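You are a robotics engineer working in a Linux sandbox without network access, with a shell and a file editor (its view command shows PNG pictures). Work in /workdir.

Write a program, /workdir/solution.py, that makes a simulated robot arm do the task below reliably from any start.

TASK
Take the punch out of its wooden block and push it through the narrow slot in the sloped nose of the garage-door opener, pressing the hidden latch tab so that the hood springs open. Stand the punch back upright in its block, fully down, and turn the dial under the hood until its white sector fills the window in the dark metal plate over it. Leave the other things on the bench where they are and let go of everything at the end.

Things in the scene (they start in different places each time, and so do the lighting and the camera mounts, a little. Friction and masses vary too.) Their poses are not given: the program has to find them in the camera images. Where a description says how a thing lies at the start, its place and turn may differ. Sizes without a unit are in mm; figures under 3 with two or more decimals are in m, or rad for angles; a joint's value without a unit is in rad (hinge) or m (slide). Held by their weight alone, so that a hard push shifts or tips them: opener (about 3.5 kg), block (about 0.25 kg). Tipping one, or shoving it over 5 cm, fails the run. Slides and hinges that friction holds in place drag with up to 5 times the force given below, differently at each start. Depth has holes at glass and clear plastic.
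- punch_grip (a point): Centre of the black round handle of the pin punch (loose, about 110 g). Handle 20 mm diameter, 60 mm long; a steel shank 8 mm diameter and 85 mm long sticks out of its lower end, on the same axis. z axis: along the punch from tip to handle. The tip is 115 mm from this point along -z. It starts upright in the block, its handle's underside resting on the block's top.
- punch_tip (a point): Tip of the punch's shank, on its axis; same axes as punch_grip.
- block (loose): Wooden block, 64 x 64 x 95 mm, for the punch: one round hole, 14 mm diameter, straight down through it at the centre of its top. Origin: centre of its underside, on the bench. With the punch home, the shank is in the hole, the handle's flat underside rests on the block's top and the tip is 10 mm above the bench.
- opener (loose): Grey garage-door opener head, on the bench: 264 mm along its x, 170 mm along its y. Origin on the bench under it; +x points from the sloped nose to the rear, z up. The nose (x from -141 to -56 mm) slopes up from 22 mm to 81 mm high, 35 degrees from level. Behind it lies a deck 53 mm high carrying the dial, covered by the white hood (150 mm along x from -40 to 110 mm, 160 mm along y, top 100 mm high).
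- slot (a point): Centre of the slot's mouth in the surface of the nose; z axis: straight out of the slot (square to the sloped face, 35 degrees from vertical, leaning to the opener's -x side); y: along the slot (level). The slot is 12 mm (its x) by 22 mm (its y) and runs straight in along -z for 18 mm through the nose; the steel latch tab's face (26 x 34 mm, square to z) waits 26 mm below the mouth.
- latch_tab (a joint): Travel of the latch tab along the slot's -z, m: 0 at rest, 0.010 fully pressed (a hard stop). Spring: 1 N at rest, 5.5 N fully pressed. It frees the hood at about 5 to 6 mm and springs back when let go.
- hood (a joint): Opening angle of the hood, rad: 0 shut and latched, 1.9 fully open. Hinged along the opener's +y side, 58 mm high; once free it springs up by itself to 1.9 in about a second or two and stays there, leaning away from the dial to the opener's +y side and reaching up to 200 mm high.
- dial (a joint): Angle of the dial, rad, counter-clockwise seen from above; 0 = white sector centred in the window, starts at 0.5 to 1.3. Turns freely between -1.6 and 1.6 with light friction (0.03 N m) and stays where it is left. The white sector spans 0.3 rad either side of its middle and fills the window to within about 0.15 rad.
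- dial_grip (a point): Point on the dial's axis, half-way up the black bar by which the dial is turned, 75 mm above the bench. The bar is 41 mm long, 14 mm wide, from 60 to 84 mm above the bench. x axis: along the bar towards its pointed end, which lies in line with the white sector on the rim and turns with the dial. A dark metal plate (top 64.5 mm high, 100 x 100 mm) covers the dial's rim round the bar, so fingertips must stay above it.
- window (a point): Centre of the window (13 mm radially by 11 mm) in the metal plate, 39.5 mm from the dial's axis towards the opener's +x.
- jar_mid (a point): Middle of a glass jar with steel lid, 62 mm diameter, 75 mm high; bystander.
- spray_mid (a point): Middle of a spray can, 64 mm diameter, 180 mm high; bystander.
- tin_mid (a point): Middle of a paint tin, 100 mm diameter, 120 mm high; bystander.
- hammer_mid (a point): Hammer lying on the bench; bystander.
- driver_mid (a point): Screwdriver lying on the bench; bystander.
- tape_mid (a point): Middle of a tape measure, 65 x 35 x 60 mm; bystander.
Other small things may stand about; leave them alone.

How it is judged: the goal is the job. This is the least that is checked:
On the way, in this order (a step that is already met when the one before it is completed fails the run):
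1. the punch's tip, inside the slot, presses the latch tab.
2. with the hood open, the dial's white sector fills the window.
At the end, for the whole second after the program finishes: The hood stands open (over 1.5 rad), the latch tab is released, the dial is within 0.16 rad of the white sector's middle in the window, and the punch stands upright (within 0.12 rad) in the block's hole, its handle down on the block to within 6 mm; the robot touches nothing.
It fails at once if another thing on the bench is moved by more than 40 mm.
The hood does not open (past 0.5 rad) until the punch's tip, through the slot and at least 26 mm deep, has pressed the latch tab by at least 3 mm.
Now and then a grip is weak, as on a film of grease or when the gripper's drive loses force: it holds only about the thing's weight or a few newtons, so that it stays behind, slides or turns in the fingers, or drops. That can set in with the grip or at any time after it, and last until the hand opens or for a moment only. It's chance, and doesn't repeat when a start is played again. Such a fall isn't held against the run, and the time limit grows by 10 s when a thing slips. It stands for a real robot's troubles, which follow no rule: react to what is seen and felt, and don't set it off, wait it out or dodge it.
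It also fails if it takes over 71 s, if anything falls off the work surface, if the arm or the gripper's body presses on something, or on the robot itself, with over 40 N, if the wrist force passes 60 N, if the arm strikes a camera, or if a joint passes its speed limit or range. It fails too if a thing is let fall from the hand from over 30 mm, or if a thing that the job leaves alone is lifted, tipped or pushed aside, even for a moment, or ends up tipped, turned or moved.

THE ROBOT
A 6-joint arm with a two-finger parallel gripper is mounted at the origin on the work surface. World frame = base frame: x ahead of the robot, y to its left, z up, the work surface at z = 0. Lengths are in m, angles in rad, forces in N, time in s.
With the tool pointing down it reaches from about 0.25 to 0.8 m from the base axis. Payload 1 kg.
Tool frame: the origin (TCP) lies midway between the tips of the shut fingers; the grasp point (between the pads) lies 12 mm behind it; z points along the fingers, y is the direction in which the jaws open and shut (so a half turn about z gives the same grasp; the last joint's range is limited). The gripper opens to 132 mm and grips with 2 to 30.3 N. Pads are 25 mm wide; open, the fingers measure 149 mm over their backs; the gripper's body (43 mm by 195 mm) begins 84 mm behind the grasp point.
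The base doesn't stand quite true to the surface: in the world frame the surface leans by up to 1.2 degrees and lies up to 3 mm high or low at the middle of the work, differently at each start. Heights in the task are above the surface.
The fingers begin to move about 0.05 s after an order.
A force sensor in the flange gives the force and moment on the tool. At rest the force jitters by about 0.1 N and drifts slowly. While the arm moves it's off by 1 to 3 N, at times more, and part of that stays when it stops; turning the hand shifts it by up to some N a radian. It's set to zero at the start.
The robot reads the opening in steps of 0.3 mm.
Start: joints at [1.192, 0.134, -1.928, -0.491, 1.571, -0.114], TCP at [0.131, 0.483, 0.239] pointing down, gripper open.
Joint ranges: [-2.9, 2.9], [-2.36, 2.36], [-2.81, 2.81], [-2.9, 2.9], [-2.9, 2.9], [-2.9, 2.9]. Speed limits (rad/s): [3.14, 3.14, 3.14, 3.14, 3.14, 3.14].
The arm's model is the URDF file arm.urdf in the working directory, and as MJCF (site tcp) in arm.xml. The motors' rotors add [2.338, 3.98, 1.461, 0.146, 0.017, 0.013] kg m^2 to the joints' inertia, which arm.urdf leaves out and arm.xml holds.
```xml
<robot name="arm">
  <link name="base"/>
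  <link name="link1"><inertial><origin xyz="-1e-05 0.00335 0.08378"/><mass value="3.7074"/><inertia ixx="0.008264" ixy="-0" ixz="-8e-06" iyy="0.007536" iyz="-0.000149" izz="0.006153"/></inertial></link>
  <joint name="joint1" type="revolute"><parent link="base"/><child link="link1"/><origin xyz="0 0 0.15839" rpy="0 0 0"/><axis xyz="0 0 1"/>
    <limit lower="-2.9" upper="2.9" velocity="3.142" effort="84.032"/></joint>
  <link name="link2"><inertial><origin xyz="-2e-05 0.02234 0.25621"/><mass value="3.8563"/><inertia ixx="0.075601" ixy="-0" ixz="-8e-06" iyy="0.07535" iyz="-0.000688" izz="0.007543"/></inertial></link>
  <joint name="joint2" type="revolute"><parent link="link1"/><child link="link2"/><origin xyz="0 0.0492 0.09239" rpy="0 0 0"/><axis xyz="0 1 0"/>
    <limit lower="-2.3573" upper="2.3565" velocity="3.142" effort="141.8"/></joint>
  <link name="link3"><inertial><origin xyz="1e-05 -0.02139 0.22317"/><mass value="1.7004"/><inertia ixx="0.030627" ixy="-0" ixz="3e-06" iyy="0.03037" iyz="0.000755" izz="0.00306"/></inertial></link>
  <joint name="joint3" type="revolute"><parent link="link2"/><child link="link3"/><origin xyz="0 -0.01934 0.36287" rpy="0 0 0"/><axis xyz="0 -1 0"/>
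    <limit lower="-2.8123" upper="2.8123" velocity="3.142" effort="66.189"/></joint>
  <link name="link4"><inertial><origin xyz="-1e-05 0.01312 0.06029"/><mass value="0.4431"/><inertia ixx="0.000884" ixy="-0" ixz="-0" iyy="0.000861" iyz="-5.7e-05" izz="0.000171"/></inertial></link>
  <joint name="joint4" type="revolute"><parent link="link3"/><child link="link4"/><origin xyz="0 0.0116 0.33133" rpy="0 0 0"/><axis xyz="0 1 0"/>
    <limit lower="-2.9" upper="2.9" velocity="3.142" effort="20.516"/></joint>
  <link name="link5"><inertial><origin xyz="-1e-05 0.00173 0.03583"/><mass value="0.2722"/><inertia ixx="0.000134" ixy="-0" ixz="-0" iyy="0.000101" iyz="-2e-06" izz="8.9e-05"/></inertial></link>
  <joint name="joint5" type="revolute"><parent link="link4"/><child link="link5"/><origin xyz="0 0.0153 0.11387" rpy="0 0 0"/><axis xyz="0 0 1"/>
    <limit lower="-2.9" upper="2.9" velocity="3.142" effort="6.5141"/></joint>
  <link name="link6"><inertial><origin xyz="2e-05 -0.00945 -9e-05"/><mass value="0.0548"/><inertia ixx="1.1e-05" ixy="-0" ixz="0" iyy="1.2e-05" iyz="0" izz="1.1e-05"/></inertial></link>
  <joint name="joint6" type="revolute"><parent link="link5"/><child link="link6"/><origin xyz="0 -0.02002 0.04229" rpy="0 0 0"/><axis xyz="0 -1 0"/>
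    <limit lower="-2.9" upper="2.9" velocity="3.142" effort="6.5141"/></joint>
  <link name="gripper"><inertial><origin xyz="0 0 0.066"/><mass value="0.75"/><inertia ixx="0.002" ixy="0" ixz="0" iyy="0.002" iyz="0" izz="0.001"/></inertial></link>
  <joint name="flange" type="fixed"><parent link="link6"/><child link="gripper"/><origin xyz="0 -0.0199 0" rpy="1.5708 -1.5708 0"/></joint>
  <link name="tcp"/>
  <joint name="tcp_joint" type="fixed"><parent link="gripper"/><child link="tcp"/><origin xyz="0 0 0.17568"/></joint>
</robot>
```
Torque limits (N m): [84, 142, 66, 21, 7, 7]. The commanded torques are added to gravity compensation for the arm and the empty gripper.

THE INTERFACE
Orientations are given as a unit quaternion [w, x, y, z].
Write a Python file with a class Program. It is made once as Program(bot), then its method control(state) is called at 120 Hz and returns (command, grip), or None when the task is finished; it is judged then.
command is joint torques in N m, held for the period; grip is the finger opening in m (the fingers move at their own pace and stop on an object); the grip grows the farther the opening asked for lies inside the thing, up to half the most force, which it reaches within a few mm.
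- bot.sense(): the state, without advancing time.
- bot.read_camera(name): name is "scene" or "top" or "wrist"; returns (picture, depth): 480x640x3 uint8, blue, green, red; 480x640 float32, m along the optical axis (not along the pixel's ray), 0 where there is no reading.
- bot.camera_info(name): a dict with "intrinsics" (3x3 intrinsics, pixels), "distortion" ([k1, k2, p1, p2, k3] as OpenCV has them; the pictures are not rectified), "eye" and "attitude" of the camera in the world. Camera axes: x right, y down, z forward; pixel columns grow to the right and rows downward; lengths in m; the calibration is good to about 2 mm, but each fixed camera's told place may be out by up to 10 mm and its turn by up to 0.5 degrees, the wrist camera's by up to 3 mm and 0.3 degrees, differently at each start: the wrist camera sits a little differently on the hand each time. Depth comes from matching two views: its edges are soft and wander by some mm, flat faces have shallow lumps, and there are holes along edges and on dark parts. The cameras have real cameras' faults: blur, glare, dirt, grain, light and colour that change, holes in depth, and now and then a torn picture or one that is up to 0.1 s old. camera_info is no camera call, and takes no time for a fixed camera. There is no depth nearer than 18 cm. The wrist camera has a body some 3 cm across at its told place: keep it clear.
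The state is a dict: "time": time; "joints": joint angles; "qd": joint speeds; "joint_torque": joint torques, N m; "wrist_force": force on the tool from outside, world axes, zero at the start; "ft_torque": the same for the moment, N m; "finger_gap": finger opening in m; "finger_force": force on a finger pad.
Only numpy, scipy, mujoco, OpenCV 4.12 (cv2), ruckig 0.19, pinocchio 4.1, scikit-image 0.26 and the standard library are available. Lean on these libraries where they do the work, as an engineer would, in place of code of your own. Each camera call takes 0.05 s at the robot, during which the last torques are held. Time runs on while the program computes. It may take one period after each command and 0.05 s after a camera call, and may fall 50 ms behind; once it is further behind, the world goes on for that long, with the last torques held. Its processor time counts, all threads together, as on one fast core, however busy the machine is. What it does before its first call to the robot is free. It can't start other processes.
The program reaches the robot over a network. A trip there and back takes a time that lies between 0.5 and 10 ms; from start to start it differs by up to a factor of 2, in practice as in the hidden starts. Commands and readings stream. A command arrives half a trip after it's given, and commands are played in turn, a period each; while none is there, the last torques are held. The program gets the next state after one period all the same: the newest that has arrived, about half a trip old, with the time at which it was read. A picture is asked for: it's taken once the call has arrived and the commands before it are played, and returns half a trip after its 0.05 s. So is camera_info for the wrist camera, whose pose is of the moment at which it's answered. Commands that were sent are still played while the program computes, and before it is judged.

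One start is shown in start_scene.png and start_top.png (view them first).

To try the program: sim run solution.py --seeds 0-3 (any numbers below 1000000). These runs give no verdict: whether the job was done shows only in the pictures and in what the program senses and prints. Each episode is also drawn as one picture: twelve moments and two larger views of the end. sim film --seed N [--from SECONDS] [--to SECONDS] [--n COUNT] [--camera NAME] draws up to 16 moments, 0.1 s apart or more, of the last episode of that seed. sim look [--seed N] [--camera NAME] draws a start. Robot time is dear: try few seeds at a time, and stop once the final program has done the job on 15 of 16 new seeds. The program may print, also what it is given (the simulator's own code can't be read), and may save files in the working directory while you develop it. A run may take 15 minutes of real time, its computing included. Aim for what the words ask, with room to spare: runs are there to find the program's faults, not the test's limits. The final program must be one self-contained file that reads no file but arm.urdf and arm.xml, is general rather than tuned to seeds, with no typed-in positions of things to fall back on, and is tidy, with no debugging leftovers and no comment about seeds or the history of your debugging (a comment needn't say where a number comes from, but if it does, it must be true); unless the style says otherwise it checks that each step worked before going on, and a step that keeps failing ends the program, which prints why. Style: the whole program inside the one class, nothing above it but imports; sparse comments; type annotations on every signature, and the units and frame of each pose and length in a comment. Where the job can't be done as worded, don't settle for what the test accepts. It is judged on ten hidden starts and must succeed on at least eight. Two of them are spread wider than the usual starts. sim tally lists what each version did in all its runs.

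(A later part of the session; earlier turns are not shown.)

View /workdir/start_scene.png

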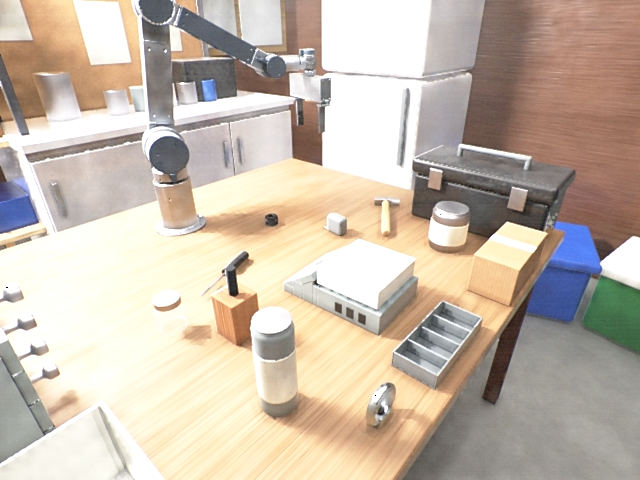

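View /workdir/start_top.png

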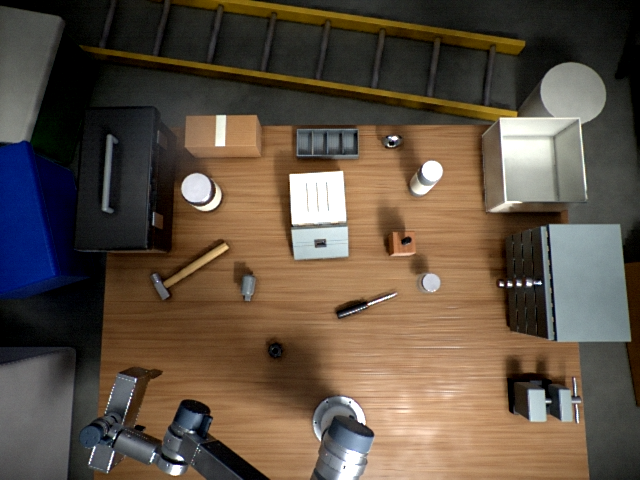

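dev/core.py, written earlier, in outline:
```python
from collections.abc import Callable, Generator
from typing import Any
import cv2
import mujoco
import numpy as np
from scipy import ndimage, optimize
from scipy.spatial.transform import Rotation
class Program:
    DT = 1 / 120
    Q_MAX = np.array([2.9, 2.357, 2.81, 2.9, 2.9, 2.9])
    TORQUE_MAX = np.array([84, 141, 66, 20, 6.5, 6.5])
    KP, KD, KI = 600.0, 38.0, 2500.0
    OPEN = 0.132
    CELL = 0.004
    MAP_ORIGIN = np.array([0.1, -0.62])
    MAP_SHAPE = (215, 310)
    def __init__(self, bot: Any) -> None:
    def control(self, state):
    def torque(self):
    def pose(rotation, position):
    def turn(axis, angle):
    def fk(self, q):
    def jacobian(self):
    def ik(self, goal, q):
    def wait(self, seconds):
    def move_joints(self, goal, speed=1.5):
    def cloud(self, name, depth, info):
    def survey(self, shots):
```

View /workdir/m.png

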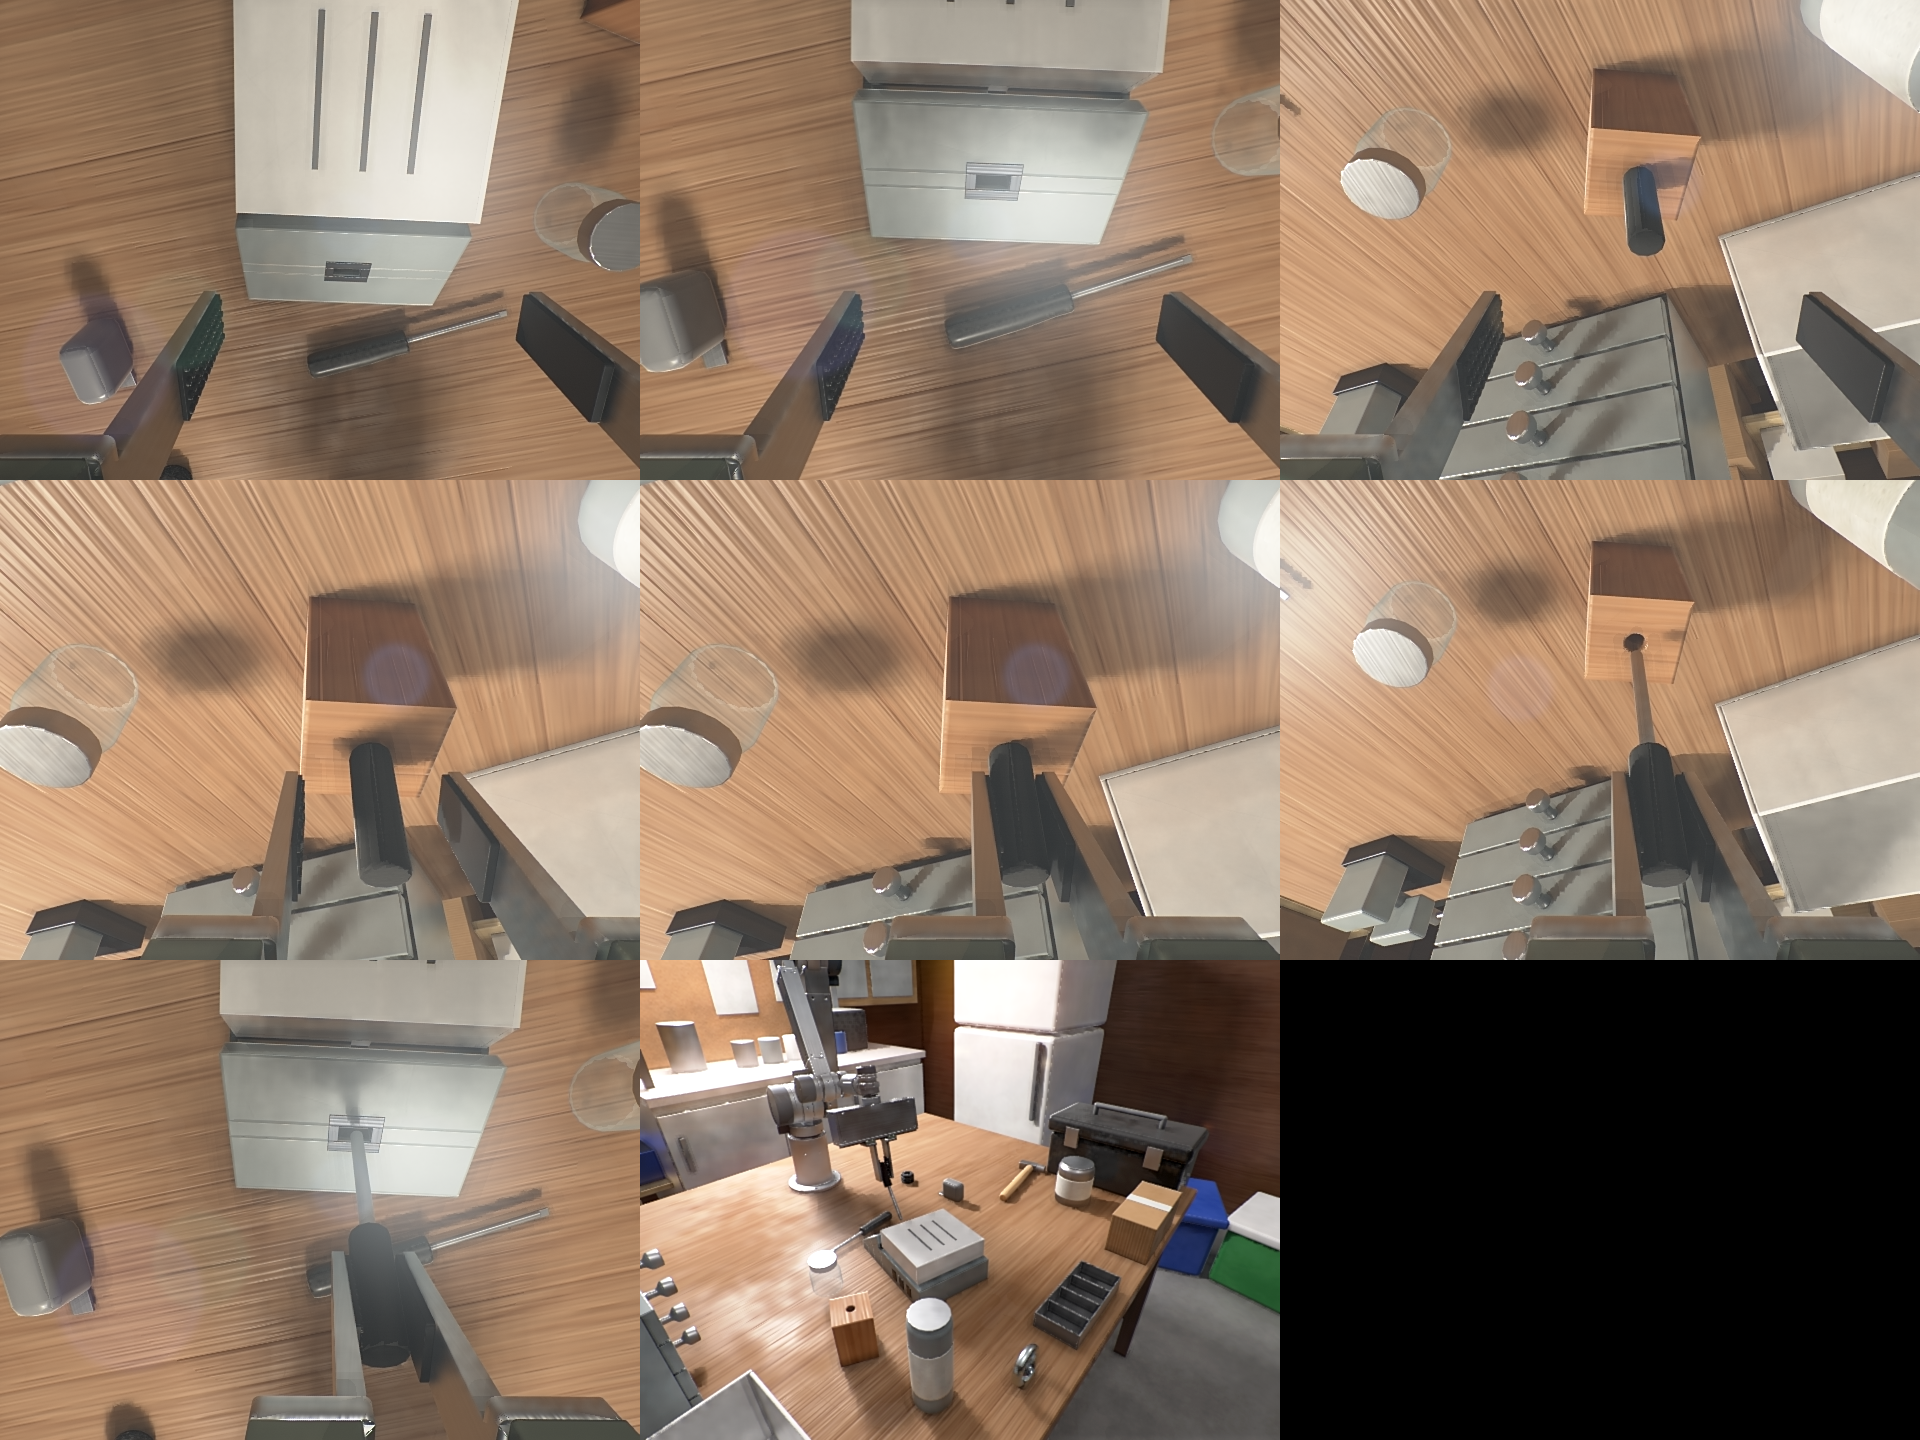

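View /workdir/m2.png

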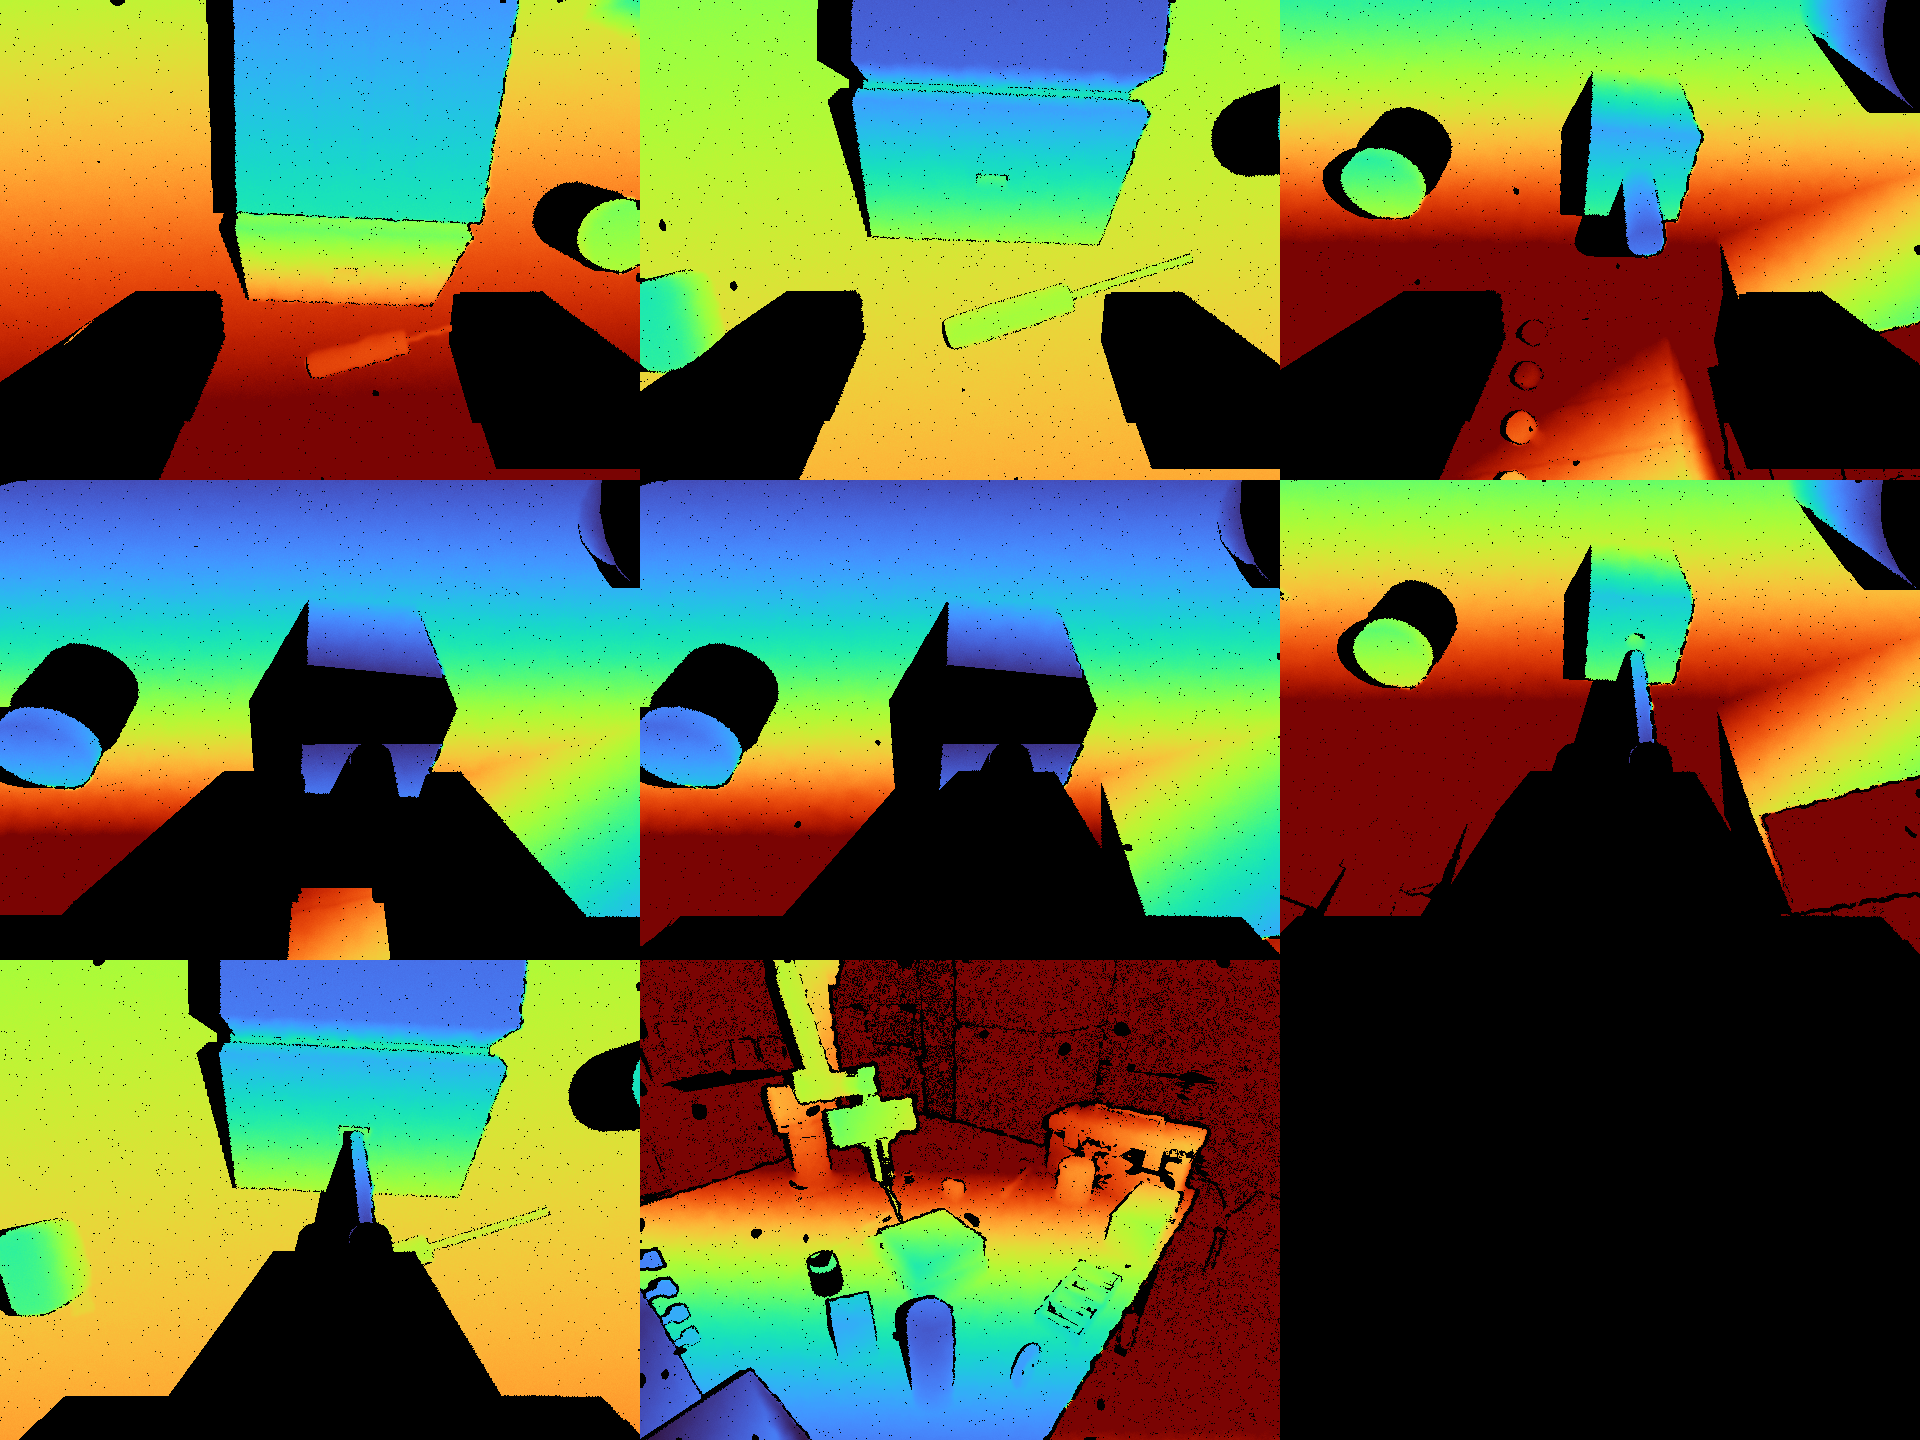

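```bash
cd /workdir; cat > dev/v2.py <<'E'
import pickle,numpy as np,cv2,sys
sys.path.insert(0,'dev');import core
from scipy.spatial.transform import Rotation as R
np.set_printoptions(precision=4,suppress=True,linewidth=150)
p=core.Program.__new__(core.Program);p.job=lambda:None;p.__init__(None)
sh,L=pickle.load(open('dev/data/t1_36744.pkl','rb'))
def plane(P,m):
    A=np.c_[P[:,:2],np.ones(len(P))]
    for t in (.006,.003,.002):
        w=np.linalg.lstsq(A[m],P[m,2],rcond=None)[0];h=P[:,2]-A@w;m=abs(h)<t
    return w,h,h[m].std()
for tag in ('home','opener','slot','block','pre','up','aim'):
  for k in (0,1):
    (im,z),i,st=sh[tag,'wrist',k];P=p.cloud('wrist',z,i)[(z>0)&(z<.5)]
    w,h,sd=plane(P,abs(P[:,2]-.021*P[:,1]-.002)<.01);print(tag,w,w@[.5,-.15,1],sd,end=' ')
    if tag in('opener','slot','block','up','aim'):
        m=(abs(h-.0975)<.006)
        print('top',np.median(h[m]),end='')
    print()
    if tag in('up','aim'):
        T=p.fk(st['joints']);Q=(P-T[:3,3])@T[:3,:3]-[0,0,-.016];Q=Q@p.turn('y',.436)
        Q=Q[(np.hypot(Q[:,0],Q[:,1])<.012)&(Q[:,2]<.125)]
        print(len(Q),np.percentile(Q[:,2],[1,99,100]))
        for a in np.arange(.03,.12,.015):
            m=(Q[:,2]>a)&(Q[:,2]<a+.015)
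            if m.any():print('  ',round(a,3),np.percentile(Q[m,0],[5,50,95])*1e3,np.percentile(Q[m,1],[2,50,98])*1e3)
a=[]
for tag,(x,y) in (('slot',(354,182)),('aim',(354,175)),('opener',(347,271)),('up',(354,165))):
    (im,z),i,st=sh[tag,'wrist',0];c=im[y-40:y+40,x-40:x+40];zz=z[y-40:y+40,x-40:x+40];m=np.median(zz[zz>0])
    d=cv2.applyColorMap(np.clip((zz-m+.025)/.05*255,0,255).astype('u1'),cv2.COLORMAP_TURBO);d[zz==0]=0
    a.append(cv2.resize(np.vstack([c,d]),None,fx=6,fy=6,interpolation=0))
cv2.imwrite('m.png',np.hstack(a))
# friction
import mujoco
rows=[]
for j in range(6):
    X=[];Y=[]
    for n in range(3,len(L)-3):
        if abs(L[n,7+j])>.08 and L[n+3,0]-L[n-3,0]<.06:
            p.data.qpos[:]=L[n,1:7];p.data.qvel[:]=L[n,7:13];mujoco.mj_forward(p.model,p.data);M=np.zeros((6,6));mujoco.mj_fullM(p.model,p.data,M)
            if L[n,0]>11: continue
            a=(L[n+3,7:13]-L[n-3,7:13])/(L[n+3,0]-L[n-3,0]);Y.append(L[n-1,25+j]-(M@a+p.data.qfrc_bias)[j]);X.append([np.sign(L[n,7+j]),L[n,7+j],1])
    w=np.linalg.lstsq(X,Y,rcond=None)[0];print(j,w,np.std(Y-np.array(X)@w),M[j,j])
print(L[20:40,1:13].std(0))
E
python dev/v2.py
```

View /workdir/m.png

```text
home [ 0.0056  0.0131 -0.0071] -0.0062619778939793395 0.0008007801262429134 
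home [ 0.0055  0.013  -0.007 ] -0.006247560345256242 0.0007994148677269515 
opener [ 0.0027  0.0113 -0.0067] -0.007085782699874029 0.0007588572768646586 top 0.10183615705260213
opener [ 0.0026  0.0112 -0.0067] -0.007085805862131555 0.0007580358765304978 top 0.1018324620775084
slot [ 0.0032  0.0143 -0.0068] -0.0073253308826135115 0.0007187622865459066 top 0.10174297855778056
slot [ 0.0035  0.0153 -0.0068] -0.007412198920714919 0.0007174384963586627 top 0.10174175890533373
block [ 0.006   0.0121 -0.008 ] -0.006781165973735031 0.0007983976921160722 top 0.09594017343417667
block [ 0.0062  0.012  -0.0081] -0.00680349767874798 0.0007995299076513019 top 0.09596590162984624
pre [ 0.0061  0.0121 -0.0074] -0.006132825084548352 0.0007015990706945974 
pre [ 0.006   0.012  -0.0073] -0.006106549093355904 0.0007024901875060712 
up [ 0.0061  0.0122 -0.0082] -0.006957748767099676 0.0008165940041581688 top 0.09590705085460718
1220 [0.035  0.1203 0.1246]
   0.03 [-3.2529 -0.7972  0.6949] [-10.4506  -2.4097   1.2407]
   0.045 [-3.6392 -0.6595  0.6997] [-4.7516 -1.8238  2.2232]
   0.06 [-5.5002 -0.4241  0.7248] [-4.6604 -1.3759  3.2497]
   0.075 [-2.8094 -0.5706  0.7704] [-4.695  -1.535   3.3673]
   0.09 [-4.4374 -0.3605  0.6781] [-4.4    -1.102   3.9423]
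   0.105 [-3.9375  0.0736  1.256 ] [-4.4777 -1.0277  3.8761]
up [ 0.0059  0.012  -0.0081] -0.006939402711304171 0.0008169510509200736 top 0.09592084468141857
1228 [0.0347 0.1195 0.1248]
   0.03 [-3.516  -0.8513  0.5532] [-10.4371  -2.4222   1.0617]
   0.045 [-3.7035 -0.5775  0.8466] [-4.8233 -1.9037  2.3039]
   0.06 [-5.6546 -0.4292  0.4945] [-4.6274 -1.3611  3.256 ]
   0.075 [-2.4864 -0.2033  0.9165] [-4.7261 -1.2762  2.9948]
   0.09 [-3.0908 -0.1663  0.9066] [-4.4611 -0.9989  4.9308]
   0.105 [-3.14   -0.1813  1.0253] [-4.5258 -1.184   4.232 ]
aim [ 0.0027  0.0118 -0.0067] -0.007141607831900962 0.0007235656140928715 top 0.1017272089004723
1213 [0.0345 0.1209 0.1245]
   0.03 [-2.9624 -0.7853  0.9479] [-10.3724  -2.5546   1.0953]
   0.045 [-3.8097 -0.7601  0.4323] [-4.7753 -1.8896  1.9948]
   0.06 [-5.4863 -0.5716  0.4638] [-4.6812 -1.0958  4.1217]
   0.075 [-3.1297 -0.8492  0.1286] [-4.6475 -1.3695  3.2811]
   0.09 [-3.225  -0.2683  1.0243] [-4.5286 -1.3602  4.1385]
   0.105 [-4.4068 -0.1354  1.3117] [-4.5017 -1.0807  4.1298]
aim [ 0.0027  0.0118 -0.0067] -0.0071465142284074185 0.0007218999398417316 top 0.1017089157155632
1206 [0.0346 0.1193 0.1246]
   0.03 [-3.051  -1.2662  1.0042] [-10.424   -2.8155   0.9879]
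   0.045 [-4.4889 -1.0522  0.4463] [-4.7507 -1.911   2.5363]
   0.06 [-4.4455 -0.4436  0.7102] [-4.6427 -1.3372  3.3006]
   0.075 [-2.9712 -0.6964  0.4784] [-4.6611 -1.3043  2.9743]
   0.09 [-4.1822 -0.2769  0.7028] [-4.3908 -1.0879  3.8425]
   0.105 [-4.5212 -0.5513  0.8333] [-4.5676 -1.2364  4.0026]
0 [ 1.998   3.0598 -1.998 ] 0.20510074000275905 2.596720119835787
1 [7.3656 4.172  0.1315] 0.4722190074410967 4.59733315230128
2 [ 3.2345  1.8837 -0.0354] 0.1633476810435102 1.8893342988567472
3 [ 0.8017  0.3157 -0.0004] 0.020347321431708844 0.18480273265760294
4 [ 0.1705  0.309  -0.1705] 0.004567625375309148 0.027362692260364613
5 [0.294  0.2404 0.0002] 0.0023875580479042965 0.01421200046585757
[0.     0.     0.     0.     0.     0.     0.0015 0.0016 0.0011 0.0011 0.0011 0.0014]
```

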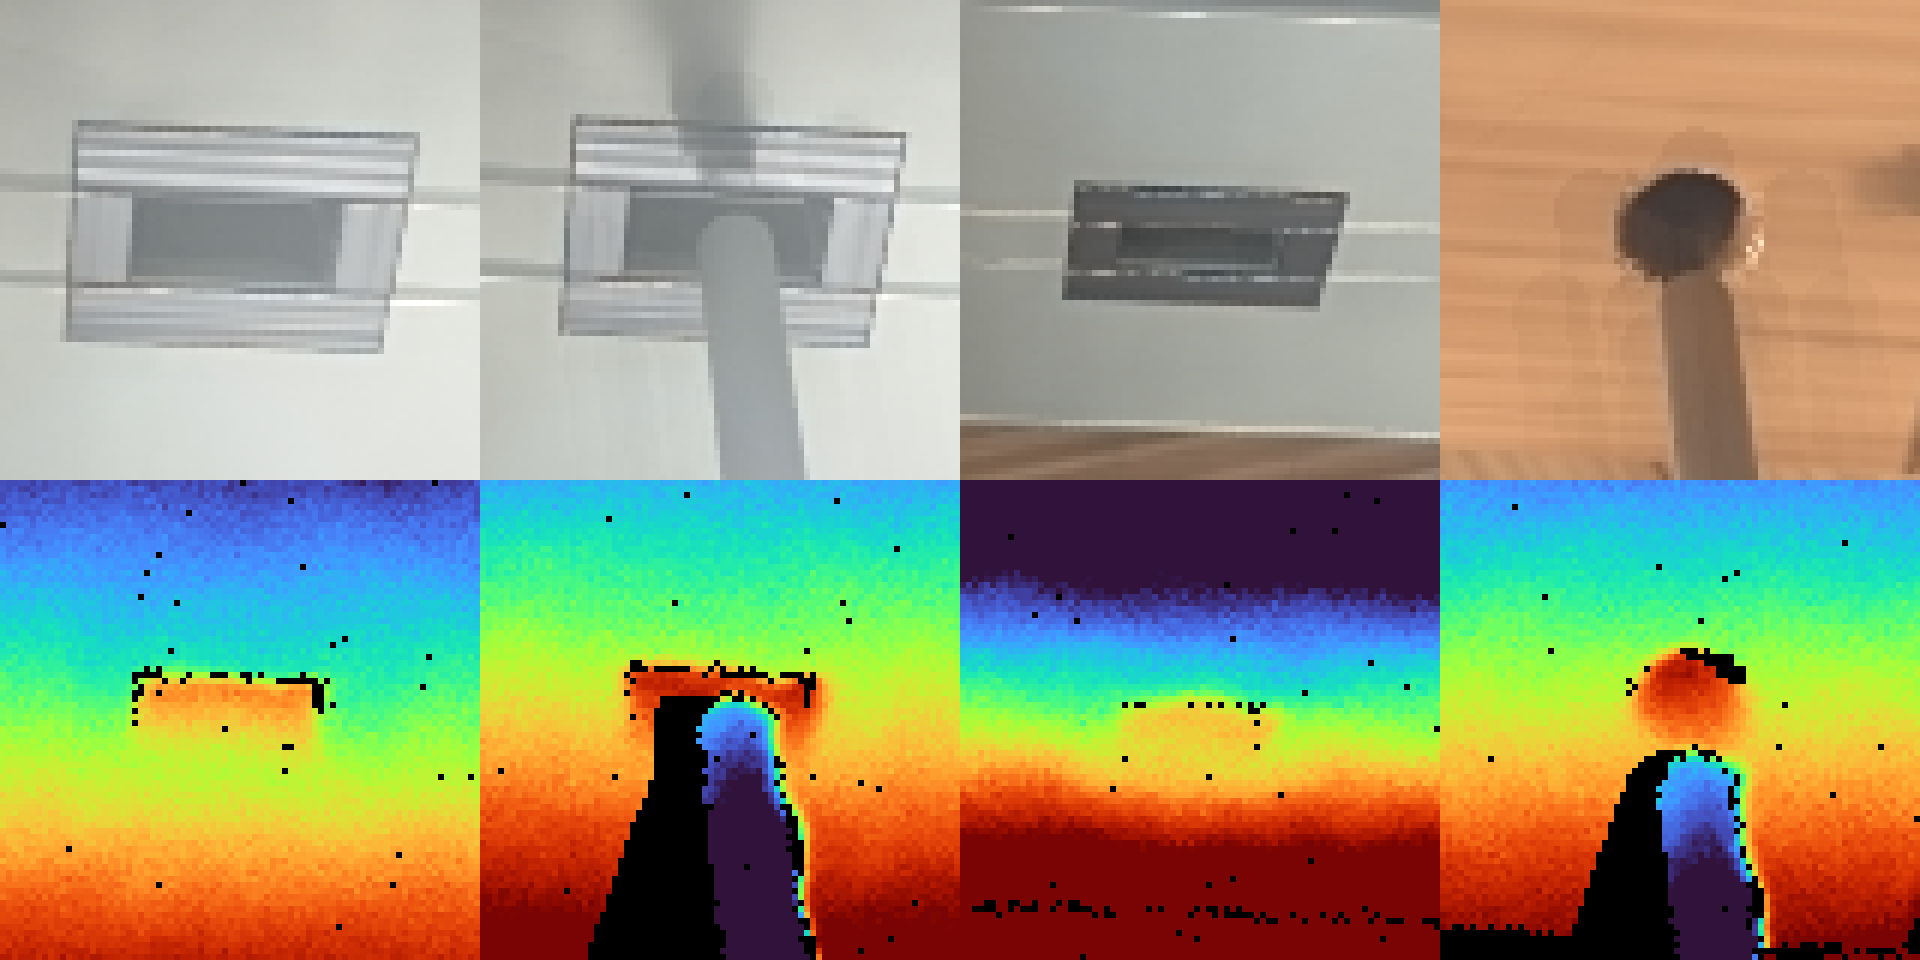

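```bash
cd /workdir; cat > dev/tune.py <<'E'
import numpy as np,mujoco,sys
sys.path.insert(0,'dev');import core
np.set_printoptions(precision=2,suppress=True,linewidth=150)
FC=np.array([3.9,7.3,3.2,.8,.33,.3]);FV=np.array([3,4,1.9,.32,.3,.24])
class C(core.Program):
    def torque(s):
        q, qd = s.state["joints"], s.state["qd"];d=s.data
        d.qpos[:], d.qvel[:] = q, s.qd_ref;mujoco.mj_forward(s.model, d);M=np.zeros((6,6));mujoco.mj_fullM(s.model,d,M)
        e=s.q_ref-q;I=np.diag(M)
        drive=np.tanh(s.qd_ref/.004)
        s.fc=np.clip(s.fc+s.ga*I*e*drive*s.DT*(abs(s.qd_ref)>.03),.4*FC,1.8*FC)
        s.integral=np.clip(s.integral+s.KI*I*e*s.DT,-FC*s.lim,FC*s.lim)
        f=s.fc*np.clip(drive+e*s.kn*I/FC,-1,1)
        return M@(s.qdd_ref+s.KP*e+s.KD*(s.qd_ref-qd))+d.qfrc_bias+s.integral+f+FV*s.qd_ref
    def job(s):
        yield
        down=lambda a: s.turn('z',a)@np.diag([1,-1,-1.])
        qs=[[-.43,.7,-1.25,-.36,1.14,-1.53],[-.43,.83,-1.34,-.58,1.14,-1.53],[-.43,.7,-1.25,-.36,1.14,-1.53],[-.24,.05,-2.54,-1.19,1.58,-.04],[-.243,.06,-2.545,-1.2,1.585,-.04],[-.24,.25,-2.5,-1.35,1.58,-.04]]
        for q,v in zip(qs,(1.5,.5,.5,1.5,.06,.2)):
            s.ph=v;yield from s.move_joints(np.array(q),v);s.ph=0;yield from s.wait(.3);s.ph=-1;yield
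def run(delay,fs,**kw):
    c=C(None);c.fc=FC.copy();c.__dict__.update(kw)
    m=mujoco.MjModel.from_xml_path('arm.xml');m.opt.gravity[:]=0;m.opt.timestep=1/960;m.dof_frictionloss[:]=FC*fs;m.dof_damping[:]=FV*fs;m.dof_solimp[:,:2]=.999;m.dof_solref[:,0]=.004
    d=mujoco.MjData(m);d.qpos[:]=[1.19,.13,-1.93,-.49,1.57,-.11];buf=[np.zeros(6)]*delay;E=[];rng=np.random.default_rng(0)
    while 1:
        r=c.control(dict(joints=d.qpos.copy(),qd=d.qvel+rng.normal(0,.0015,6)))
        if r is None:break
        tip=lambda q:(c.fk(q)@[.05,0,.09,1])[:3]
        E.append((getattr(c,'ph',0),np.linalg.norm(tip(d.qpos)-tip(c.q_ref))*1e3,abs(d.qvel).max()))
        for k in range(8): buf.append(r[0]);d.qfrc_applied[:]=buf.pop(0)+np.array([0,.5,-.4,.15,.05,0]);mujoco.mj_step(m,d)
    E=np.array(E);return [E[E[:,0]==p,1].max() for p in (1.5,.5,.2,-1)]+[E[E[:,0]==-1,2].max()*100]
for kw in (dict(KP=600,KD=38,KI=2500,kn=0,ga=0,lim=1),dict(KP=500,KD=34,KI=2000,kn=800,ga=0,lim=1),dict(KP=500,KD=34,KI=2000,kn=800,ga=1500,lim=1),dict(KP=500,KD=34,KI=2000,kn=2000,ga=1500,lim=1),dict(KP=500,KD=34,KI=2000,kn=5000,ga=1500,lim=1)):
    print(kw)
    for dl in (4,18): print(dl,*[np.array(run(dl,fs,**kw)) for fs in (.7,1,1.35)])
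E
python dev/tune.py
```

```text
{'KP': 600, 'KD': 38, 'KI': 2500, 'kn': 0, 'ga': 0, 'lim': 1}
4 [1.08 0.89 1.48 0.49 1.08] [0.91 0.29 0.38 0.51 0.02] [2.25 1.16 1.   0.43 0.  ]
18 [1.2  1.13 1.49 0.63 0.49] [1.73 0.72 0.68 0.44 0.  ] [3.41 1.5  1.02 0.52 0.  ]
{'KP': 500, 'KD': 34, 'KI': 2000, 'kn': 800, 'ga': 0, 'lim': 1}
4 [0.78 0.74 0.65 0.48 0.4 ] [0.97 0.3  0.43 0.51 0.02] [3.67 1.24 1.29 0.8  0.1 ]
18 [2.14 1.55 0.77 0.48 0.48] [1.27 0.7  0.58 0.48 0.01] [3.48 1.6  1.35 0.82 0.24]
{'KP': 500, 'KD': 34, 'KI': 2000, 'kn': 800, 'ga': 1500, 'lim': 1}
4 [0.75 0.44 0.3  0.38 0.48] [0.93 0.55 0.33 0.39 0.02] [2.06 1.3  0.31 0.4  0.02]
18 [1.13 0.71 0.51 0.5  0.13] [1.15 0.78 0.56 0.3  0.  ] [2.24 1.57 0.66 0.75 0.  ]
{'KP': 500, 'KD': 34, 'KI': 2000, 'kn': 2000, 'ga': 1500, 'lim': 1}
4 [0.47 0.39 0.28 0.35 0.26] [0.87 0.55 0.34 0.36 0.01] [2.06 1.21 0.3  0.32 0.01]
18 [ 4.5   3.39  2.79  2.22 17.41] [ 6.65  3.67  2.73  1.26 14.  ] [6.39 3.13 1.7  0.73 5.6 ]
{'KP': 500, 'KD': 34, 'KI': 2000, 'kn': 5000, 'ga': 1500, 'lim': 1}
4 [0.98 0.36 0.36 0.41 0.2 ] [0.86 0.46 0.24 0.24 0.  ] [2.06 1.18 0.33 0.21 0.  ]
18 [ 8.72  4.69  3.31  2.72 37.1 ] [ 9.63  5.22  5.    2.61 39.75] [5.98 5.   3.74 0.75 5.85]
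```

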